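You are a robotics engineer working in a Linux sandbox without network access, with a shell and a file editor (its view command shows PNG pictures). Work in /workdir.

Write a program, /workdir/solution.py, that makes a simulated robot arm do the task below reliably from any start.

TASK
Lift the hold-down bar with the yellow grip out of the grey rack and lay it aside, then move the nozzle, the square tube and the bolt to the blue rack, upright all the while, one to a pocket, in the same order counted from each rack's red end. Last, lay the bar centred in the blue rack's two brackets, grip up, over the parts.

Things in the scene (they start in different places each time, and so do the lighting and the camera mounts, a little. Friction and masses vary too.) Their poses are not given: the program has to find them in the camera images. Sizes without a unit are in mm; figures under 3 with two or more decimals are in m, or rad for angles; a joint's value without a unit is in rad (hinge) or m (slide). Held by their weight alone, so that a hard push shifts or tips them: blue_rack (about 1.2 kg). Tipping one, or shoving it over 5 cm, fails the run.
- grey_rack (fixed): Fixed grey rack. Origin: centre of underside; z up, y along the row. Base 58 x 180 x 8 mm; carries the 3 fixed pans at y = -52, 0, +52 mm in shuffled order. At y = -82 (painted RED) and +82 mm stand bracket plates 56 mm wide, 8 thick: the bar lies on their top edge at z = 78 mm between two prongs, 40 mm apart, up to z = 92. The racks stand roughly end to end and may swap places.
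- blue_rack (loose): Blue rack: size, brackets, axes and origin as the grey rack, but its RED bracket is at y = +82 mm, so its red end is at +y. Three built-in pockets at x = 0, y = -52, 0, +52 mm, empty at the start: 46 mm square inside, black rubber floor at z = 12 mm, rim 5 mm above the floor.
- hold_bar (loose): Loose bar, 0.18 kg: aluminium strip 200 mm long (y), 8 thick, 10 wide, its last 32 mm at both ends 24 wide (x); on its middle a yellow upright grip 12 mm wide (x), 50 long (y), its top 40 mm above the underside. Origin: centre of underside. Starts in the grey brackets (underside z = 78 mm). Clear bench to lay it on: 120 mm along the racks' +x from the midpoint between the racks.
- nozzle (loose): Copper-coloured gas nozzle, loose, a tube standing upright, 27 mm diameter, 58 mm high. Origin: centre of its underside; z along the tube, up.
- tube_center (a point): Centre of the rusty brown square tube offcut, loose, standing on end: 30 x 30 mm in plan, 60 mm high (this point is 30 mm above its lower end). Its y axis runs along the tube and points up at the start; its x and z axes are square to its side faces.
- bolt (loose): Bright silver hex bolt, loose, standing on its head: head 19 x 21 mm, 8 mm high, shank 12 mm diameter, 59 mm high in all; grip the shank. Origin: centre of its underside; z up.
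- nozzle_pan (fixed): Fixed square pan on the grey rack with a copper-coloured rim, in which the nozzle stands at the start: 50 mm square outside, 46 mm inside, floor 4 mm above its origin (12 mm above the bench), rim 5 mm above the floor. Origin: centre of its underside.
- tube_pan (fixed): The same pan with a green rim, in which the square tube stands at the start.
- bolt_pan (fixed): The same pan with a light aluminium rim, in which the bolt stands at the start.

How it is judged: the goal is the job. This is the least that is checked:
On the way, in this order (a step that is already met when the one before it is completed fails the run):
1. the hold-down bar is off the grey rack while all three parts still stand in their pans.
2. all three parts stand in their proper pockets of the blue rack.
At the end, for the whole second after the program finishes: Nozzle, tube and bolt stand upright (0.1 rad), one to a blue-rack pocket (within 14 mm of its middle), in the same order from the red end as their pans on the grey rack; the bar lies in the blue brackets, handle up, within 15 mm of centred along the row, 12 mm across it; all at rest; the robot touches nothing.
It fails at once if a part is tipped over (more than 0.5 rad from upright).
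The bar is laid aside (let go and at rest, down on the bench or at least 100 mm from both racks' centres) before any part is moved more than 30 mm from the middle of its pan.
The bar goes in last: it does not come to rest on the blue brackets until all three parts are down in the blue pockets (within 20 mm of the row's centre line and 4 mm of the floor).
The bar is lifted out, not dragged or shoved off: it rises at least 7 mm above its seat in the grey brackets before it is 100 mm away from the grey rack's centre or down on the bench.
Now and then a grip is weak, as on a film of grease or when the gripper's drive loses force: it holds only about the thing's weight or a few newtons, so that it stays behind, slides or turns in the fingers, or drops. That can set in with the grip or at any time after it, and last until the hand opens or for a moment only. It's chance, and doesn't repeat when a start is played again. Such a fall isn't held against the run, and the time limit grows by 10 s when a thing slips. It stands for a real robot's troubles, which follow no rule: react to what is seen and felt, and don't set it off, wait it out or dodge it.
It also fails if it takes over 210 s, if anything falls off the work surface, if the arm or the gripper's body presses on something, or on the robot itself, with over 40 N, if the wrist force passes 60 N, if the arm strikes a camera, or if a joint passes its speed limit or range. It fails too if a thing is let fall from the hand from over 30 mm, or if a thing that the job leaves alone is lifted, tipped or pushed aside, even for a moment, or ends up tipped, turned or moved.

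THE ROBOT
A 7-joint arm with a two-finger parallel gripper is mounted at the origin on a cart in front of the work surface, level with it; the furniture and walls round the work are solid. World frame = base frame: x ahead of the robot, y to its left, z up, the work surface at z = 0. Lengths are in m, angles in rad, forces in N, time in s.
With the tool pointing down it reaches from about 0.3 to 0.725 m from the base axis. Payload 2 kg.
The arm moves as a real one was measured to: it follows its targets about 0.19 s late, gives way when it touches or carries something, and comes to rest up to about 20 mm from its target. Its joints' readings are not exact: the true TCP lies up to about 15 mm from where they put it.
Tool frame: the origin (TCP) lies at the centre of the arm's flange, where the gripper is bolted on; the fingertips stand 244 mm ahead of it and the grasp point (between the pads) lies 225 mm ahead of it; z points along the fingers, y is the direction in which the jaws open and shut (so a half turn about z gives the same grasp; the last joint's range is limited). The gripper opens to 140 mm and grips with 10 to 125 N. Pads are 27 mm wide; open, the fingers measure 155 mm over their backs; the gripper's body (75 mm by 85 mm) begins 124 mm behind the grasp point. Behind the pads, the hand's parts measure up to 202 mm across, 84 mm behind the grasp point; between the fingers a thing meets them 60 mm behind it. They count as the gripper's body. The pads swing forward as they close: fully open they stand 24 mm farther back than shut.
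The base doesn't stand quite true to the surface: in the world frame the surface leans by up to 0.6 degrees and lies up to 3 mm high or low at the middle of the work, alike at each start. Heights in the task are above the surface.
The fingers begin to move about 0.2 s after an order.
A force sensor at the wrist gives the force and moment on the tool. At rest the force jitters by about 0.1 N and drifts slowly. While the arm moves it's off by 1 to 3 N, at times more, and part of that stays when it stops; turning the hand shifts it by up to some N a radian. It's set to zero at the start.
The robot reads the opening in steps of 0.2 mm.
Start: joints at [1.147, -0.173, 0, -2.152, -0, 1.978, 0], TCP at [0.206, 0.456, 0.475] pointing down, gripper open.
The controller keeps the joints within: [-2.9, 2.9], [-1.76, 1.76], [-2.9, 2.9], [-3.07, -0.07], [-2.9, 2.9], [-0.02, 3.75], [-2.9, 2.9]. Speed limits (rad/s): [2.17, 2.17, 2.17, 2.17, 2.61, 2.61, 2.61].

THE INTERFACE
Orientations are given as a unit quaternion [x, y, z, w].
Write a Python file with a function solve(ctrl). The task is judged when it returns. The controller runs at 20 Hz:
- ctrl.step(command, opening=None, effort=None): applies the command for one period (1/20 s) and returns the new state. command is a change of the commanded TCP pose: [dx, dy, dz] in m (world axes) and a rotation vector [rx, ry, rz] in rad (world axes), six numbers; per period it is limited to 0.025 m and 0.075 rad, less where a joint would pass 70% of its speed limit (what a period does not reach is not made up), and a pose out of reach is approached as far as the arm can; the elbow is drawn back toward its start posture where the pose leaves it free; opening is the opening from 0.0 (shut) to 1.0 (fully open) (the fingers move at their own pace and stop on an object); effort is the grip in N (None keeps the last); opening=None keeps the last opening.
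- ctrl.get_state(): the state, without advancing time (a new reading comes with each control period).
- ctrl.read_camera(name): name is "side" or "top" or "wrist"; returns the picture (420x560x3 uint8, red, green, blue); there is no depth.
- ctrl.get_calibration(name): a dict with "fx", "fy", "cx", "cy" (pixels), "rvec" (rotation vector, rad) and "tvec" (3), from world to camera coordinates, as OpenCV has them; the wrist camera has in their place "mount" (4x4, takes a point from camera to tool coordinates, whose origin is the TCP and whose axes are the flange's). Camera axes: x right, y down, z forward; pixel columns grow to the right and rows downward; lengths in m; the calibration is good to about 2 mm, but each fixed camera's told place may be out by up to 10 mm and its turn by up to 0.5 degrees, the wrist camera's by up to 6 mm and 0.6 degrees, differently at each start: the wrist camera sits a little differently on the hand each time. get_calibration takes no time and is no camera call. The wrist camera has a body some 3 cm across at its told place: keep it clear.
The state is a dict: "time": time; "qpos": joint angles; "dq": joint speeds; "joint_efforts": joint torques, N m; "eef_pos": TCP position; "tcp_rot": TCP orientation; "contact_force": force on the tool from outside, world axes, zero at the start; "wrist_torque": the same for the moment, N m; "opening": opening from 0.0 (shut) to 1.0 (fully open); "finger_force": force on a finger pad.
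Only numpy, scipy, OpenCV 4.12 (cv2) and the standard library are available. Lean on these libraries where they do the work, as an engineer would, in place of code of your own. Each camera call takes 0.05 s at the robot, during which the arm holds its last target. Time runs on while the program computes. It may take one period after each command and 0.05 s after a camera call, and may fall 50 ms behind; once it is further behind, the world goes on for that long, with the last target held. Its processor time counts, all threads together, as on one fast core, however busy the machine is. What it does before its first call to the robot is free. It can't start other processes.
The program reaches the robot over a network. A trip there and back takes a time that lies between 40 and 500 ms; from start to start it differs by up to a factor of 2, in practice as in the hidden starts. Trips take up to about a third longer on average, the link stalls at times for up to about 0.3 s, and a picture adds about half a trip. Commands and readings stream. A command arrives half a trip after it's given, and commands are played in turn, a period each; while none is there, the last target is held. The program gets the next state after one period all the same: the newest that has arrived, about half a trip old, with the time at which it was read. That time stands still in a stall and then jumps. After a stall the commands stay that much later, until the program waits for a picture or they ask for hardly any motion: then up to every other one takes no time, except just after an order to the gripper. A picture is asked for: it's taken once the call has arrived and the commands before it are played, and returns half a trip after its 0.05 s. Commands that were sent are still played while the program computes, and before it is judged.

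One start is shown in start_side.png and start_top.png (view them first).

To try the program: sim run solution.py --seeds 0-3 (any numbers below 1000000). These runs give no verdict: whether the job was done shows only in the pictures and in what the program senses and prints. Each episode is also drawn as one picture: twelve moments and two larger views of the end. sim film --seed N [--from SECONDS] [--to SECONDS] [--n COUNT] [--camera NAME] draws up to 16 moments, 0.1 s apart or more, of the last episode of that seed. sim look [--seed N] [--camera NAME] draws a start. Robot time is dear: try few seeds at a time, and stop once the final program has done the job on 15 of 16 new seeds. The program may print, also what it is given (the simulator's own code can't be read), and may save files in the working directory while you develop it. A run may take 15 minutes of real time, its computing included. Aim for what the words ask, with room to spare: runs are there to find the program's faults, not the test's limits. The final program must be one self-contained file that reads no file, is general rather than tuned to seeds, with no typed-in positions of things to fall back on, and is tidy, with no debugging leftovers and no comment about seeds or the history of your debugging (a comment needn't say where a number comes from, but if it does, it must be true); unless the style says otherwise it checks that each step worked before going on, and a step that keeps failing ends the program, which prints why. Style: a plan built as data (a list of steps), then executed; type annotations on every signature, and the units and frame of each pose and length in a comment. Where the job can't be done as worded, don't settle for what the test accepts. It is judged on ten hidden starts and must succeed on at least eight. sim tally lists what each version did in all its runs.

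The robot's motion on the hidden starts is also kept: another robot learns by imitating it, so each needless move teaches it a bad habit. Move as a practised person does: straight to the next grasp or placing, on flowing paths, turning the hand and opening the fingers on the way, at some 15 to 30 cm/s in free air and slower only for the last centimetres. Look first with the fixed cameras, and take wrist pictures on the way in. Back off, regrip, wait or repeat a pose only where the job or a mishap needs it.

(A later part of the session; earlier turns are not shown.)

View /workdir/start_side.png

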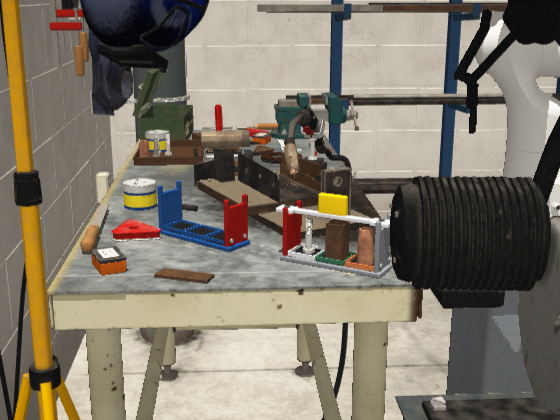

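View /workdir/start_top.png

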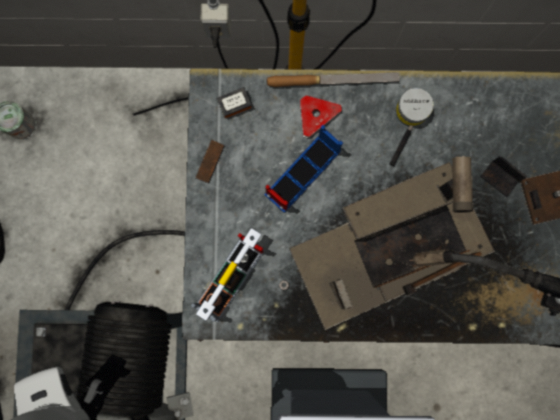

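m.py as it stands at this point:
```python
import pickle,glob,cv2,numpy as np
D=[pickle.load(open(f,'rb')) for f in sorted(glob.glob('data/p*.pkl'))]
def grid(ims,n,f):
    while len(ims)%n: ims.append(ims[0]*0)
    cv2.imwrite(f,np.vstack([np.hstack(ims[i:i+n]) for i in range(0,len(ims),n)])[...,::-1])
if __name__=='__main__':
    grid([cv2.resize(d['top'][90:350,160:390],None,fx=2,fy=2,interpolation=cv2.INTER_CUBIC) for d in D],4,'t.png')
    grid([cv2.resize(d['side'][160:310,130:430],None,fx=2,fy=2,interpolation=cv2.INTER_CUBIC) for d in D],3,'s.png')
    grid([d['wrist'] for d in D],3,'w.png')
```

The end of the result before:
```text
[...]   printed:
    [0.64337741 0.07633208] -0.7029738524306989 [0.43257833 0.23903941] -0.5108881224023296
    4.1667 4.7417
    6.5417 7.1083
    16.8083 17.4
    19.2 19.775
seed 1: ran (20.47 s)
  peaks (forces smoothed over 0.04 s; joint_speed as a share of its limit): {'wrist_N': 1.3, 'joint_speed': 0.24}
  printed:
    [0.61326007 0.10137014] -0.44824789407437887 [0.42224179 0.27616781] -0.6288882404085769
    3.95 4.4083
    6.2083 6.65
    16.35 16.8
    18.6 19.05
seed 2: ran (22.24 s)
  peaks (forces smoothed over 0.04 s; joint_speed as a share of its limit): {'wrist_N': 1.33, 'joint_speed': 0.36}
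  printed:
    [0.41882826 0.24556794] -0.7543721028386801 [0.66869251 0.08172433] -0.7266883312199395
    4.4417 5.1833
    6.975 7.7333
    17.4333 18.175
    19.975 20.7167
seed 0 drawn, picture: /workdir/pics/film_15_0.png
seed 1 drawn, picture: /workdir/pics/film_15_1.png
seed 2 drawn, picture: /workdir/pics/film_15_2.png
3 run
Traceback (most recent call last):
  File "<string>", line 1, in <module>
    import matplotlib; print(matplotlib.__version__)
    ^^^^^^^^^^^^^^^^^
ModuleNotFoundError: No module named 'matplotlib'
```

```bash
cd /workdir; cat > a.py <<'E'
from m import *
from scipy.spatial.transform import Rotation as Rot
np.set_printoptions(precision=1,suppress=True,linewidth=200)
Q=[pickle.load(open(f,'rb')) for f in sorted(glob.glob('data/q*.pkl'))]
grid([p[0] for q in Q for p in q['pics']],4,'w.png')
q=Q[0]
for i,(p,r,s) in enumerate(q['log']):
    if i%3: continue
    R=Rot.from_quat(r); S=Rot.from_quat(s['tcp_rot'])
    print(i,'%.2f'%s['time'],p*1e3,(s['eef_pos']-p)*1e3,(S*R.inv()).as_rotvec()*1e3,(s['eef_pos']+S.apply([0,0,.225])-p-R.apply([0,0,.225]))*1e3,s['contact_force'],'%.3f'%s['opening'])
E
python3 a.py
```

View /workdir/w.png

```text
0 0.80 [206.3 455.5 473.3] [-0.6  0.5  0. ] [-0.  -0.   2.4] [-0.6  0.5  0. ] [0.1 0.1 0. ] 1.000
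3 0.95 [215.2 447.7 473.2] [-9.5  8.3  0.1] [-0.1  0.1 37.1] [-9.5  8.2  0.1] [ 0.  -0.1 -0. ] 1.000
6 1.11 [233.4 431.9 473. ] [-27.7  24.1   0.2] [ -0.1   0.3 108.3] [-27.6  24.    0.2] [-0.2  0.2  0.1] 1.000
9 1.26 [259.3 409.4 472.8] [-52.9  46.3   0.4] [ -0.2   0.8 208.3] [-52.9  46.2   0.4] [-0.6  0.7  0.1] 1.000
12 1.41 [291.4 381.4 472.6] [-76.7  69.8  -0.6] [ -1.2   4.5 311.1] [-77.5  69.3  -0.6] [-0.8  0.9  0.1] 1.000
15 1.56 [328.2 349.4 472.3] [-92.7  89.5  -2.9] [ -2.7  11.4 388. ] [-94.9  88.3  -2.9] [-1.1  1.2  0. ] 1.000
18 1.71 [368.1 314.7 472. ] [-103.   102.4   -3.9] [ -0.4  18.1 442.7] [-106.8  101.3   -3.8] [-1.3  0.4 -0.6] 1.000
21 1.86 [409.5 278.7 471.6] [-110.   108.9   -3.2] [  2.2  18.8 479.5] [-114.   108.3   -3.1] [-1.1  1.   1.9] 1.000
24 2.01 [450.9 242.6 471.3] [-114.1  110.5   -2.2] [  4.5  17.6 498.6] [-118.   110.4   -2.2] [-0.6  0.4 -0.1] 1.000
27 2.16 [490.8 207.9 471. ] [-116.9  106.1   -2.5] [  7.2  18.5 500. ] [-121.2  106.5   -2.4] [-0.3  0.9 -0.9] 1.000
30 2.30 [527.6 175.9 470.7] [-120.8   98.6   -1.9] [ 14.5  15.3 492.5] [-124.8  100.9   -1.9] [-0.6  0.3  0.1] 1.000
33 2.46 [559.7 148.  470.4] [-115.1   85.7   -0.2] [ 16.9   8.1 452.6] [-117.7   89.    -0.1] [-1.8 -0.5 -0.2] 1.000
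36 2.60 [585.6 125.4 470.2] [-107.4   76.4    0.5] [  8.8   0.5 414.1] [-107.9   78.3    0.5] [-2.3  0.7  0.3] 1.000
39 2.76 [603.8 109.6 470.1] [-88.5  59.8  -0.1] [  1.1  -7.6 336.2] [-86.8  60.4  -0.1] [-2.4 -0.2  1.4] 1.000
42 2.91 [612.6 101.9 470. ] [-64.9  40.6  -1.4] [  0.1 -16.3 245.3] [-61.3  41.1  -1.4] [-2.1 -0.3 -0.2] 1.000
45 3.06 [613.3 101.4 470. ] [-38.5  19.5  -3.1] [ -1.5 -22.2 145.8] [-33.5  19.5  -3.1] [-2.  -0.4 -0.4] 1.000
48 3.21 [613.3 101.4 470. ] [-18.9   4.5  -4.4] [ -4.7 -21.6  73.8] [-14.    3.6  -4.4] [-1.  -0.2 -1. ] 1.000
51 3.35 [613.3 101.4 470. ] [-8.  -3.1 -5.2] [ -8.9 -20.3  37.9] [-3.4 -5.  -5.2] [-2.3 -0.5 -0.2] 1.000
54 3.51 [613.3 101.4 470. ] [-4.1 -3.4 -5.5] [-10.5 -18.7  26.7] [ 0.1 -5.7 -5.5] [-2.4  0.8 -0.2] 1.000
57 3.66 [613.3 101.4 470. ] [-3.8 -1.2 -4.9] [ -7.5 -18.   24.8] [ 0.3 -2.8 -4.9] [-2.4  0.7 -0.4] 1.000
60 3.80 [613.3 101.4 470. ] [-3.6 -0.4 -4.7] [ -4.6 -17.6  24. ] [ 0.3 -1.4 -4.6] [-2.2  0.9 -0.5] 1.000
63 3.95 [613.3 101.4 470. ] [-3.4 -0.7 -4.8] [ -1.8 -17.   23.1] [ 0.5 -1.1 -4.8] [-2.4  0.7 -0.3] 1.000
66 4.56 [613.3 101.4 463.5] [-2.8 -0.8  1.2] [  6.1 -15.4  21.4] [0.7 0.6 1.2] [-2.7  0.7 -0.4] 1.000
69 4.71 [613.3 101.4 447.9] [-2.8 -0.8 16.9] [  6.2 -15.5  21.3] [ 0.7  0.6 16.9] [-2.7  0.4 -0.4] 1.000
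72 4.86 [613.3 101.4 428.5] [-2.8 -0.6 36.1] [  6.7 -15.2  21.3] [ 0.6  0.9 36.2] [-2.6  0.7  0. ] 1.000
75 5.01 [613.3 101.4 410.9] [-2.2 -0.4 50.7] [  7.  -10.3  21. ] [ 0.1  1.2 50.7] [-2.6  0.5  0.7] 0.765
78 5.16 [613.3 101.4 400.8] [-1.1 -0.3 48.8] [ 4.3  2.8 20.4] [-1.8  0.7 48.8] [-2.5  0.2  1.1] 0.508
81 5.31 [613.3 101.4 400. ] [ 0.2 -0.2 29.7] [ 1.6  7.9 19.7] [-1.6  0.1 29.7] [-2.6  0.7  0.3] 0.500
84 5.46 [613.3 101.4 400. ] [ 0.9 -0.  10. ] [-0.7 11.7 19.5] [-1.7 -0.2 10. ] [-2.3  0.5 -0.5] 0.500
87 5.60 [613.3 101.4 400. ] [ 1.1  0.1 -1.1] [-1.2 14.6 19.6] [-2.2 -0.2 -1. ] [-2.8  0.9 -0.9] 0.500
90 5.76 [613.3 101.4 400. ] [ 1.2  0.1 -3.1] [ 0.8 14.5 19.4] [-2.1  0.3 -3. ] [-2.6  0.6  0.2] 0.500
93 5.90 [613.3 101.4 400. ] [ 1.3  0.1 -3.1] [ 2.8 13.9 18.9] [-1.8  0.7 -3.1] [-2.6  0.6  0.3] 0.500
96 6.05 [613.3 101.4 400. ] [ 1.4  0.  -3.3] [ 4.9 14.1 18.4] [-1.8  1.1 -3.3] [-2.6  0.6  0.3] 0.500
99 6.21 [613.3 101.4 400. ] [ 1.4  0.1 -3.4] [ 6.9 14.4 18. ] [-1.8  1.6 -3.4] [-2.7  0.6  0.2] 0.500
102 6.80 [615.8 101.4 400. ] [-1.   0.  -3.8] [ 8.6 14.9 17.5] [-4.3  1.9 -3.8] [-2.8  0.7 -0. ] 0.500
105 6.95 [616.3 101.4 400. ] [-1.5  0.1 -3.8] [ 8.6 14.9 17.6] [-4.8  2.  -3.8] [-2.7  0.8  0.1] 0.500
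108 7.10 [616.3 101.4 400. ] [-1.4  0.1 -3.9] [ 8.6 14.8 17.7] [-4.8  2.  -3.8] [-2.7  0.6  0.1] 0.500
111 7.25 [616.3 101.4 400. ] [-1.3 -0.1 -3.9] [ 9.  14.4 17.8] [-4.6  1.9 -3.9] [-2.8  0.6  0.1] 0.500
114 7.40 [616.3 101.4 400. ] [-1.3 -0.4 -3.9] [ 9.1 14.3 17.8] [-4.5  1.7 -3.9] [-2.5  0.5  0.2] 0.500
117 7.55 [617.8 101.4 400. ] [-2.7 -0.4 -4. ] [ 9.1 14.4 17.8] [-6.   1.6 -4. ] [-2.8  0.5  0.2] 0.500
120 7.70 [619.3 101.4 400. ] [-4.2 -0.3 -4.1] [ 9.1 14.4 17.8] [-7.5  1.7 -4.1] [-2.6  0.4  0.2] 0.500
123 7.85 [619.3 101.4 400. ] [-4.2 -0.3 -4.2] [ 9.2 14.5 17.8] [-7.5  1.7 -4.1] [-2.8  0.6  0.3] 0.500
126 8.00 [619.3 101.4 400. ] [-4.1 -0.5 -4.2] [ 9.5 14.1 18. ] [-7.3  1.6 -4.2] [-2.6  0.6  0.5] 0.500
129 8.14 [619.3 101.4 400. ] [-4.  -0.8 -4.2] [ 9.7 13.9 17.9] [-7.2  1.4 -4.2] [-2.5  0.5  0.5] 0.500
132 8.30 [620.2 101.4 400. ] [-4.9 -0.8 -4.3] [ 9.7 14.  17.9] [-8.1  1.3 -4.2] [-2.5  0.5  0.5] 0.500
135 8.45 [625.3 101.4 400. ] [-10.   -0.8  -4.3] [ 9.7 14.  18. ] [-13.2   1.4  -4.3] [-2.4  0.6  0.3] 0.500
138 8.59 [625.3 101.4 400. ] [-10.   -0.8  -4.3] [ 9.7 14.  18. ] [-13.2   1.4  -4.3] [-2.5  0.5  0.4] 0.500
141 8.74 [625.3 101.4 400. ] [-9.6 -0.8 -3.7] [10.  12.6 18.1] [-12.5   1.4  -3.7] [-2.7  0.4  0. ] 0.500
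144 8.90 [625.3 101.4 400. ] [-7.6 -1.1 -2. ] [10.8  8.  17.6] [-9.4  1.4 -2. ] [-2.6  0.5  0.4] 0.500
147 9.05 [625.3 101.4 400. ] [-6.6 -1.2 -2. ] [11.   6.9 17.6] [-8.2  1.3 -2. ] [-2.4  0.6 -0. ] 0.500
150 9.19 [620.2 101.4 400. ] [-1.2 -1.1 -2.4] [10.9  7.3 18. ] [-2.9  1.3 -2.4] [-2.4  0.4  0.1] 0.500
153 9.35 [619.3 101.4 400. ] [-0.2 -1.  -2.5] [10.8  7.5 18.2] [-1.9  1.4 -2.5] [-2.5  0.4  0.1] 0.500
156 9.50 [619.3 101.4 400. ] [-0.2 -1.  -2.5] [10.7  7.4 18.1] [-1.9  1.4 -2.5] [-2.5  0.6  0.1] 0.500
159 9.65 [619.3 101.4 400. ] [-0.3 -0.5 -2.5] [10.4  7.4 17.9] [-2.   1.8 -2.5] [-2.4  0.5  0.2] 0.500
162 9.80 [619.3 101.4 400. ] [-0.4 -0.1 -2.5] [10.2  7.5 18. ] [-2.1  2.2 -2.5] [-2.7  0.6  0.4] 0.500
165 9.95 [616.3 101.4 400. ] [ 2.6 -0.  -2.5] [10.2  7.5 18. ] [ 0.9  2.2 -2.5] [-2.7  0.6  0.3] 0.500
168 10.10 [613.3 101.4 400. ] [ 5.6 -0.2 -2.6] [10.2  7.6 17.9] [ 3.9  2.1 -2.6] [-2.7  0.6  0.1] 0.500
171 10.25 [613.3 101.4 400. ] [ 5.7 -0.2 -2.6] [10.2  7.6 17.9] [ 3.9  2.1 -2.6] [-2.5  0.4  0.2] 0.500
174 10.40 [613.3 101.4 400. ] [ 5.5  0.1 -2.8] [10.   8.  17.6] [ 3.7  2.4 -2.8] [-2.3  0.6  0.3] 0.500
177 10.54 [613.3 101.4 400. ] [ 5.1  0.6 -3.5] [ 9.7  9.5 17.7] [ 2.9  2.8 -3.5] [-2.4  0.7  0.1] 0.500
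180 10.70 [613.3 102.2 400. ] [ 4.9 -0.  -3.8] [ 9.5 10.2 17.7] [ 2.6  2.1 -3.8] [-2.2  0.7  0.3] 0.500
183 10.85 [613.3 106.4 400. ] [ 5.  -4.3 -3.8] [ 9.6 10.2 17.6] [ 2.6 -2.2 -3.8] [-2.2  0.7  0.2] 0.500
186 10.99 [613.3 106.4 400. ] [ 5.  -4.4 -3.8] [ 9.6 10.2 17.6] [ 2.6 -2.3 -3.8] [-1.9  0.6  0. ] 0.500
189 11.15 [613.3 106.4 400. ] [ 4.8 -3.4 -3.9] [ 9.8 10.3 17.2] [ 2.5 -1.3 -3.8] [-2.   0.2 -0.2] 0.500
192 11.30 [613.3 106.4 400. ] [ 4.3 -0.5 -3.9] [10.3 10.5 17.5] [ 1.9  1.8 -3.9] [-2.4  0.5 -0.2] 0.500
195 11.44 [613.3 106.4 400. ] [ 4.1  0.6 -3.9] [10.2 10.6 17.7] [ 1.7  2.9 -3.9] [-2.1  0.2  0.1] 0.500
198 11.59 [613.3 110.6 400. ] [ 4.1 -3.6 -3.9] [10.  10.5 17.8] [ 1.7 -1.4 -3.9] [-2.2  0.1  0.1] 0.500
201 11.75 [613.3 111.4 400. ] [ 4.1 -4.4 -3.9] [ 9.9 10.5 17.7] [ 1.7 -2.2 -3.9] [-2.   0.4  0. ] 0.500
204 11.89 [613.3 111.4 400. ] [ 4.1 -4.2 -3.9] [ 9.9 10.5 17.5] [ 1.7 -2.  -3.9] [-1.9  0.1  0.1] 0.500
207 12.05 [613.3 111.4 400. ] [ 3.7 -1.7 -3.9] [10.4 10.7 17.2] [ 1.2  0.6 -3.9] [-2.1  0.2  0.1] 0.500
210 12.20 [613.3 111.4 400. ] [ 3.3  0.  -3.9] [10.6 10.8 17.6] [ 0.9  2.4 -3.9] [-2.2  0.6 -0.1] 0.500
213 12.35 [613.3 106.4 402.5] [ 3.3  5.2 -6.4] [10.5 10.8 17.6] [ 0.9  7.5 -6.4] [-2.2  0.3  0.2] 0.500
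216 12.49 [613.3 101.4 405. ] [ 3.3 10.2 -8.9] [10.4 10.8 17.6] [ 0.9 12.5 -8.9] [-2.2  0.4  0.3] 0.500
219 12.65 [613.3 101.4 405. ] [ 3.3 10.1 -8.9] [10.2 10.8 17.6] [ 0.9 12.4 -8.9] [-2.3  0.7  0.4] 0.500
222 12.79 [613.3 101.4 405. ] [ 3.8  7.5 -8.7] [ 9.3 10.2 14. ] [ 1.5  9.6 -8.7] [-2.7  0.8  0. ] 0.500
225 12.95 [613.3 101.4 405. ] [ 4.6  2.2 -7.4] [9.3 8.  5.8] [ 2.7  4.2 -7.4] [-2.2  0.5  0.5] 0.500
228 13.10 [613.3 101.4 405.8] [ 4.7  0.9 -7.4] [9.5 6.9 3.7] [ 3.1  3.  -7.4] [-2.2  0.5  0.2] 0.500
231 13.24 [613.3 101.4 410. ] [  4.7   0.9 -11.6] [9.5 6.8 3.8] [  3.2   3.  -11.6] [-2.3  0.4  0.2] 0.500
234 13.40 [613.3 101.4 410. ] [  4.7   0.9 -11.6] [9.5 6.8 3.8] [  3.1   3.  -11.6] [-2.3  0.6  0.3] 0.500
237 13.54 [613.3 101.4 410. ] [  4.6   0.9 -11.2] [9.6 6.1 3.8] [  3.3   3.  -11.1] [-2.2  0.6 -0.1] 0.500
240 13.70 [613.3 101.4 410. ] [ 4.4  0.8 -8.7] [10.3  2.3  3.8] [ 3.9  3.1 -8.7] [-2.4  0.6 -0.3] 0.500
243 13.84 [613.3 101.4 410. ] [ 4.2  0.8 -7.2] [10.7 -0.1  3.9] [ 4.2  3.2 -7.2] [-2.2  0.8 -0.5] 0.500
246 14.00 [607.9 106.3 410.3] [ 9.5 -4.1 -7.3] [10.6 -0.4  8.9] [ 9.6 -1.7 -7.3] [-2.2  0.9 -0.3] 0.500
249 14.14 [593.4 119.5 411. ] [ 24.1 -17.4  -8.1] [10.5 -0.5 22.8] [ 24.2 -15.   -8.1] [-2.5  0.8 -0.4] 0.500
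252 14.30 [572.  139.1 412.2] [ 45.4 -36.7  -9.2] [10.6 -0.6 43.5] [ 45.5 -34.3  -9.2] [-2.3  0.5 -0.4] 0.500
255 14.45 [546.  162.9 413.5] [ 69.5 -56.6 -10.3] [12.4  0.2 69.4] [ 69.4 -53.8 -10.3] [-2.2  0.3 -0.4] 0.280
258 14.60 [517.8 188.8 415. ] [ 87.9 -71.1 -11.4] [15.7  7.6 84.3] [ 86.1 -67.6 -11.4] [-1.   0.1 -0.5] 0.200
261 14.75 [489.5 214.6 416.5] [ 97.2 -76.2 -11.2] [15.9 17.9 92.5] [ 93.  -72.9 -11.1] [-1.4 -0.2 -0.7] 0.200
264 14.90 [463.5 238.4 417.8] [ 97.4 -73.1  -9.6] [14.8 24.6 95. ] [ 91.7 -70.   -9.5] [-1.8  0.   0.2] 0.200
267 15.05 [442.1 258.  419. ] [ 89.5 -64.4  -8.1] [12.6 27.3 90.9] [ 83.2 -61.9  -8. ] [-2.4  1.   0.2] 0.200
270 15.19 [427.6 271.3 419.7] [ 75.7 -52.4  -6.9] [ 8.2 28.  81.7] [ 69.3 -50.8  -6.8] [-2.7  0.5 -0.7] 0.200
273 15.34 [422.2 276.2 420. ] [ 53.  -33.4  -5.5] [ 1.9 26.9 64.1] [ 46.9 -33.2  -5.4] [-2.5  0.5 -0.4] 0.200
276 15.49 [422.2 276.2 420. ] [ 29.5 -14.3  -4.2] [-4.1 24.3 45.3] [ 24.  -15.3  -4.1] [-2.9  1.   0.1] 0.200
279 15.64 [422.2 276.2 420. ] [13.1 -1.8 -3.3] [-8.3 21.3 32. ] [ 8.3 -3.7 -3.2] [-3.5  1.2 -0.3] 0.200
282 15.80 [422.2 276.2 420. ] [ 5.7  2.6 -2.9] [-9.8 19.2 25.3] [ 1.4  0.3 -2.8] [-2.9  1.3 -0.3] 0.200
285 15.95 [422.2 276.2 420. ] [ 5.   2.2 -3.2] [-9.8 18.8 22.9] [ 0.8 -0.  -3.1] [-2.7  0.9 -0.1] 0.200
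288 16.10 [422.2 276.2 420. ] [ 5.3  1.6 -3.4] [-9.7 18.9 21.5] [ 1.1 -0.6 -3.4] [-2.7  0.7  0.2] 0.200
291 16.25 [422.2 276.2 420. ] [ 5.5  1.2 -3.4] [-9.2 19.1 20.6] [ 1.3 -0.9 -3.4] [-2.8  0.7  0.1] 0.200
294 16.84 [422.2 276.2 419.4] [ 5.4  1.4 -2.8] [-7.4 20.  20.2] [ 0.9 -0.3 -2.7] [-2.8  0.7  0.1] 0.200
297 16.99 [422.2 276.2 412.2] [5.4 1.4 4.5] [-7.3 20.1 20.2] [ 0.9 -0.3  4.5] [-2.8  0.7  0.1] 0.200
300 17.15 [422.2 276.2 399.7] [ 5.4  1.4 17. ] [-7.3 20.1 20.2] [ 0.9 -0.3 17.1] [-2.7  0.8  0.2] 0.200
303 17.30 [422.2 276.2 385.8] [ 5.2  1.3 30. ] [-6.4 19.  20. ] [ 0.9 -0.2 30. ] [-2.7  0.8  0.5] 0.143
306 17.44 [422.2 276.2 374.6] [ 4.   0.5 36.6] [-4.4 16.2 19.5] [ 0.4 -0.5 36.7] [-2.4  0.9  0.7] 0.000
309 17.59 [422.2 276.2 370. ] [ 1.7 -0.9 31.6] [-2.3 13.5 18.8] [-1.3 -1.5 31.6] [-2.4  1.2  0.5] 0.000
312 17.74 [422.2 276.2 370. ] [ 0.4 -1.7 18.5] [-0.9 13.6 18.2] [-2.6 -1.9 18.5] [-2.6  1.8  0.2] 0.000
315 17.89 [422.2 276.2 370. ] [ 0.3 -1.8  6.2] [-0.6 16.1 17.7] [-3.4 -2.   6.2] [-2.2  1.2  0. ] 0.000
318 18.04 [422.2 276.2 370. ] [ 0.6 -1.7 -0.2] [-1.  18.7 17.5] [-3.6 -1.9 -0.2] [-2.7  1.  -0.5] 0.000
321 18.20 [422.2 276.2 370. ] [ 0.8 -1.5 -0.7] [-0.4 18.4 17.4] [-3.3 -1.7 -0.7] [-2.4  0.7  0.2] 0.000
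324 18.35 [422.2 276.2 370. ] [ 0.8 -1.4 -0.7] [-0.  18.1 17.3] [-3.3 -1.5 -0.7] [-2.4  0.6  0.3] 0.000
327 18.50 [422.2 276.2 370. ] [ 0.8 -1.4 -0.7] [ 0.2 18.2 17.3] [-3.3 -1.4 -0.6] [-2.7  0.6  0.4] 0.000
```

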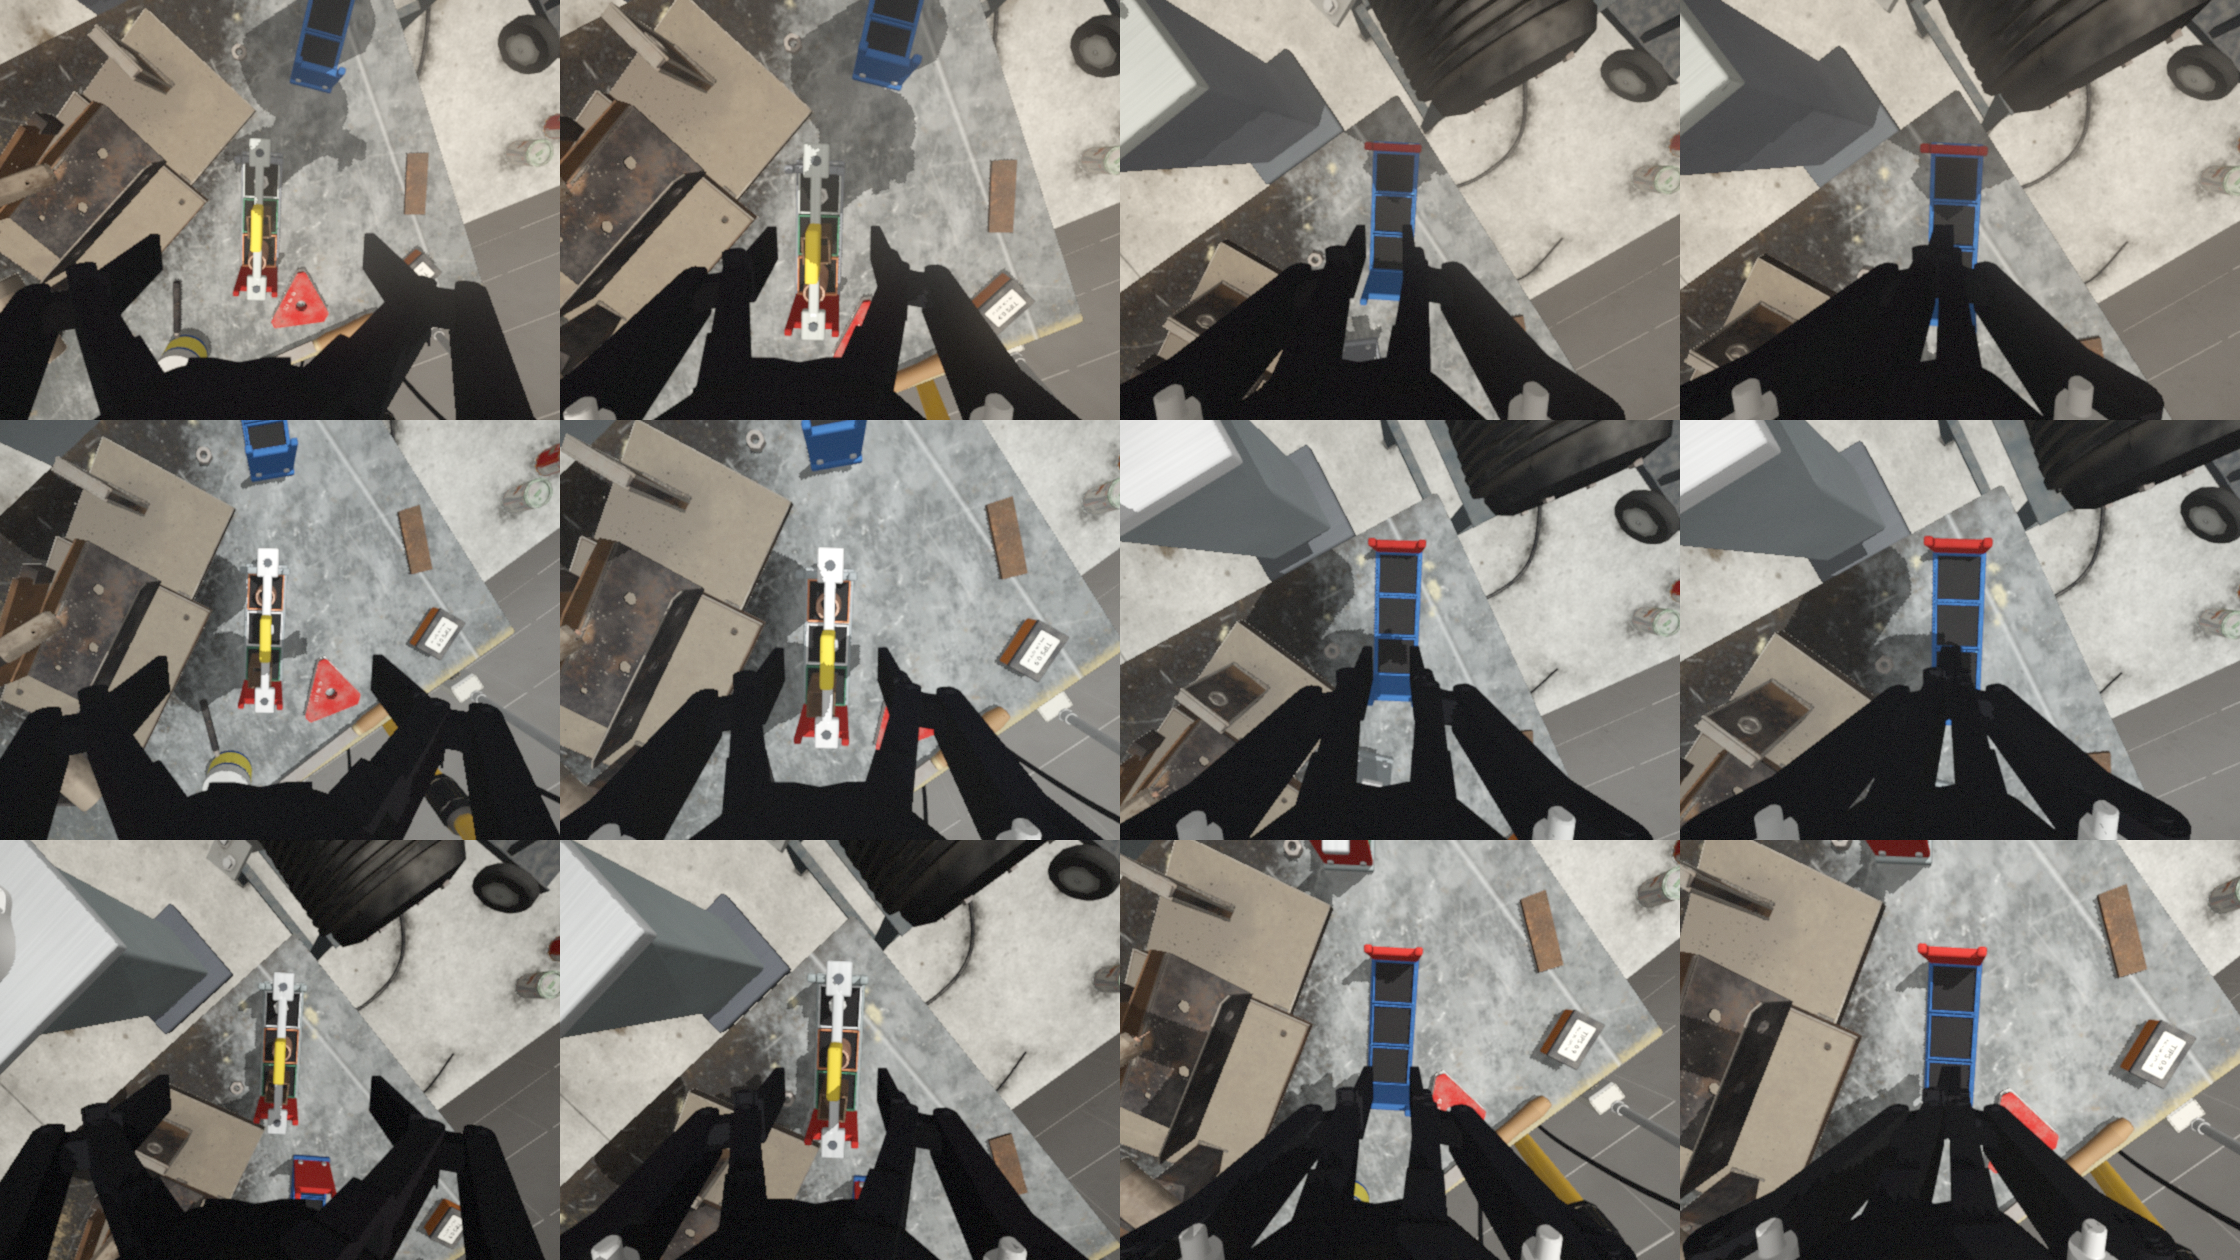

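```bash
cd /workdir; cat > a.py <<'E'
from m import *
Q=[pickle.load(open(f,'rb')) for f in sorted(glob.glob('data/q*.pkl'))]
z=lambda im:cv2.resize(((im[90:350,170:370]/255.)**0.7*255).astype(np.uint8),None,fx=3.2,fy=3.2,interpolation=cv2.INTER_CUBIC)
grid([z(q['pics'][k][0]) for k in (1,2) for q in Q],3,'w.png')
E
python3 a.py
```

View /workdir/w.png

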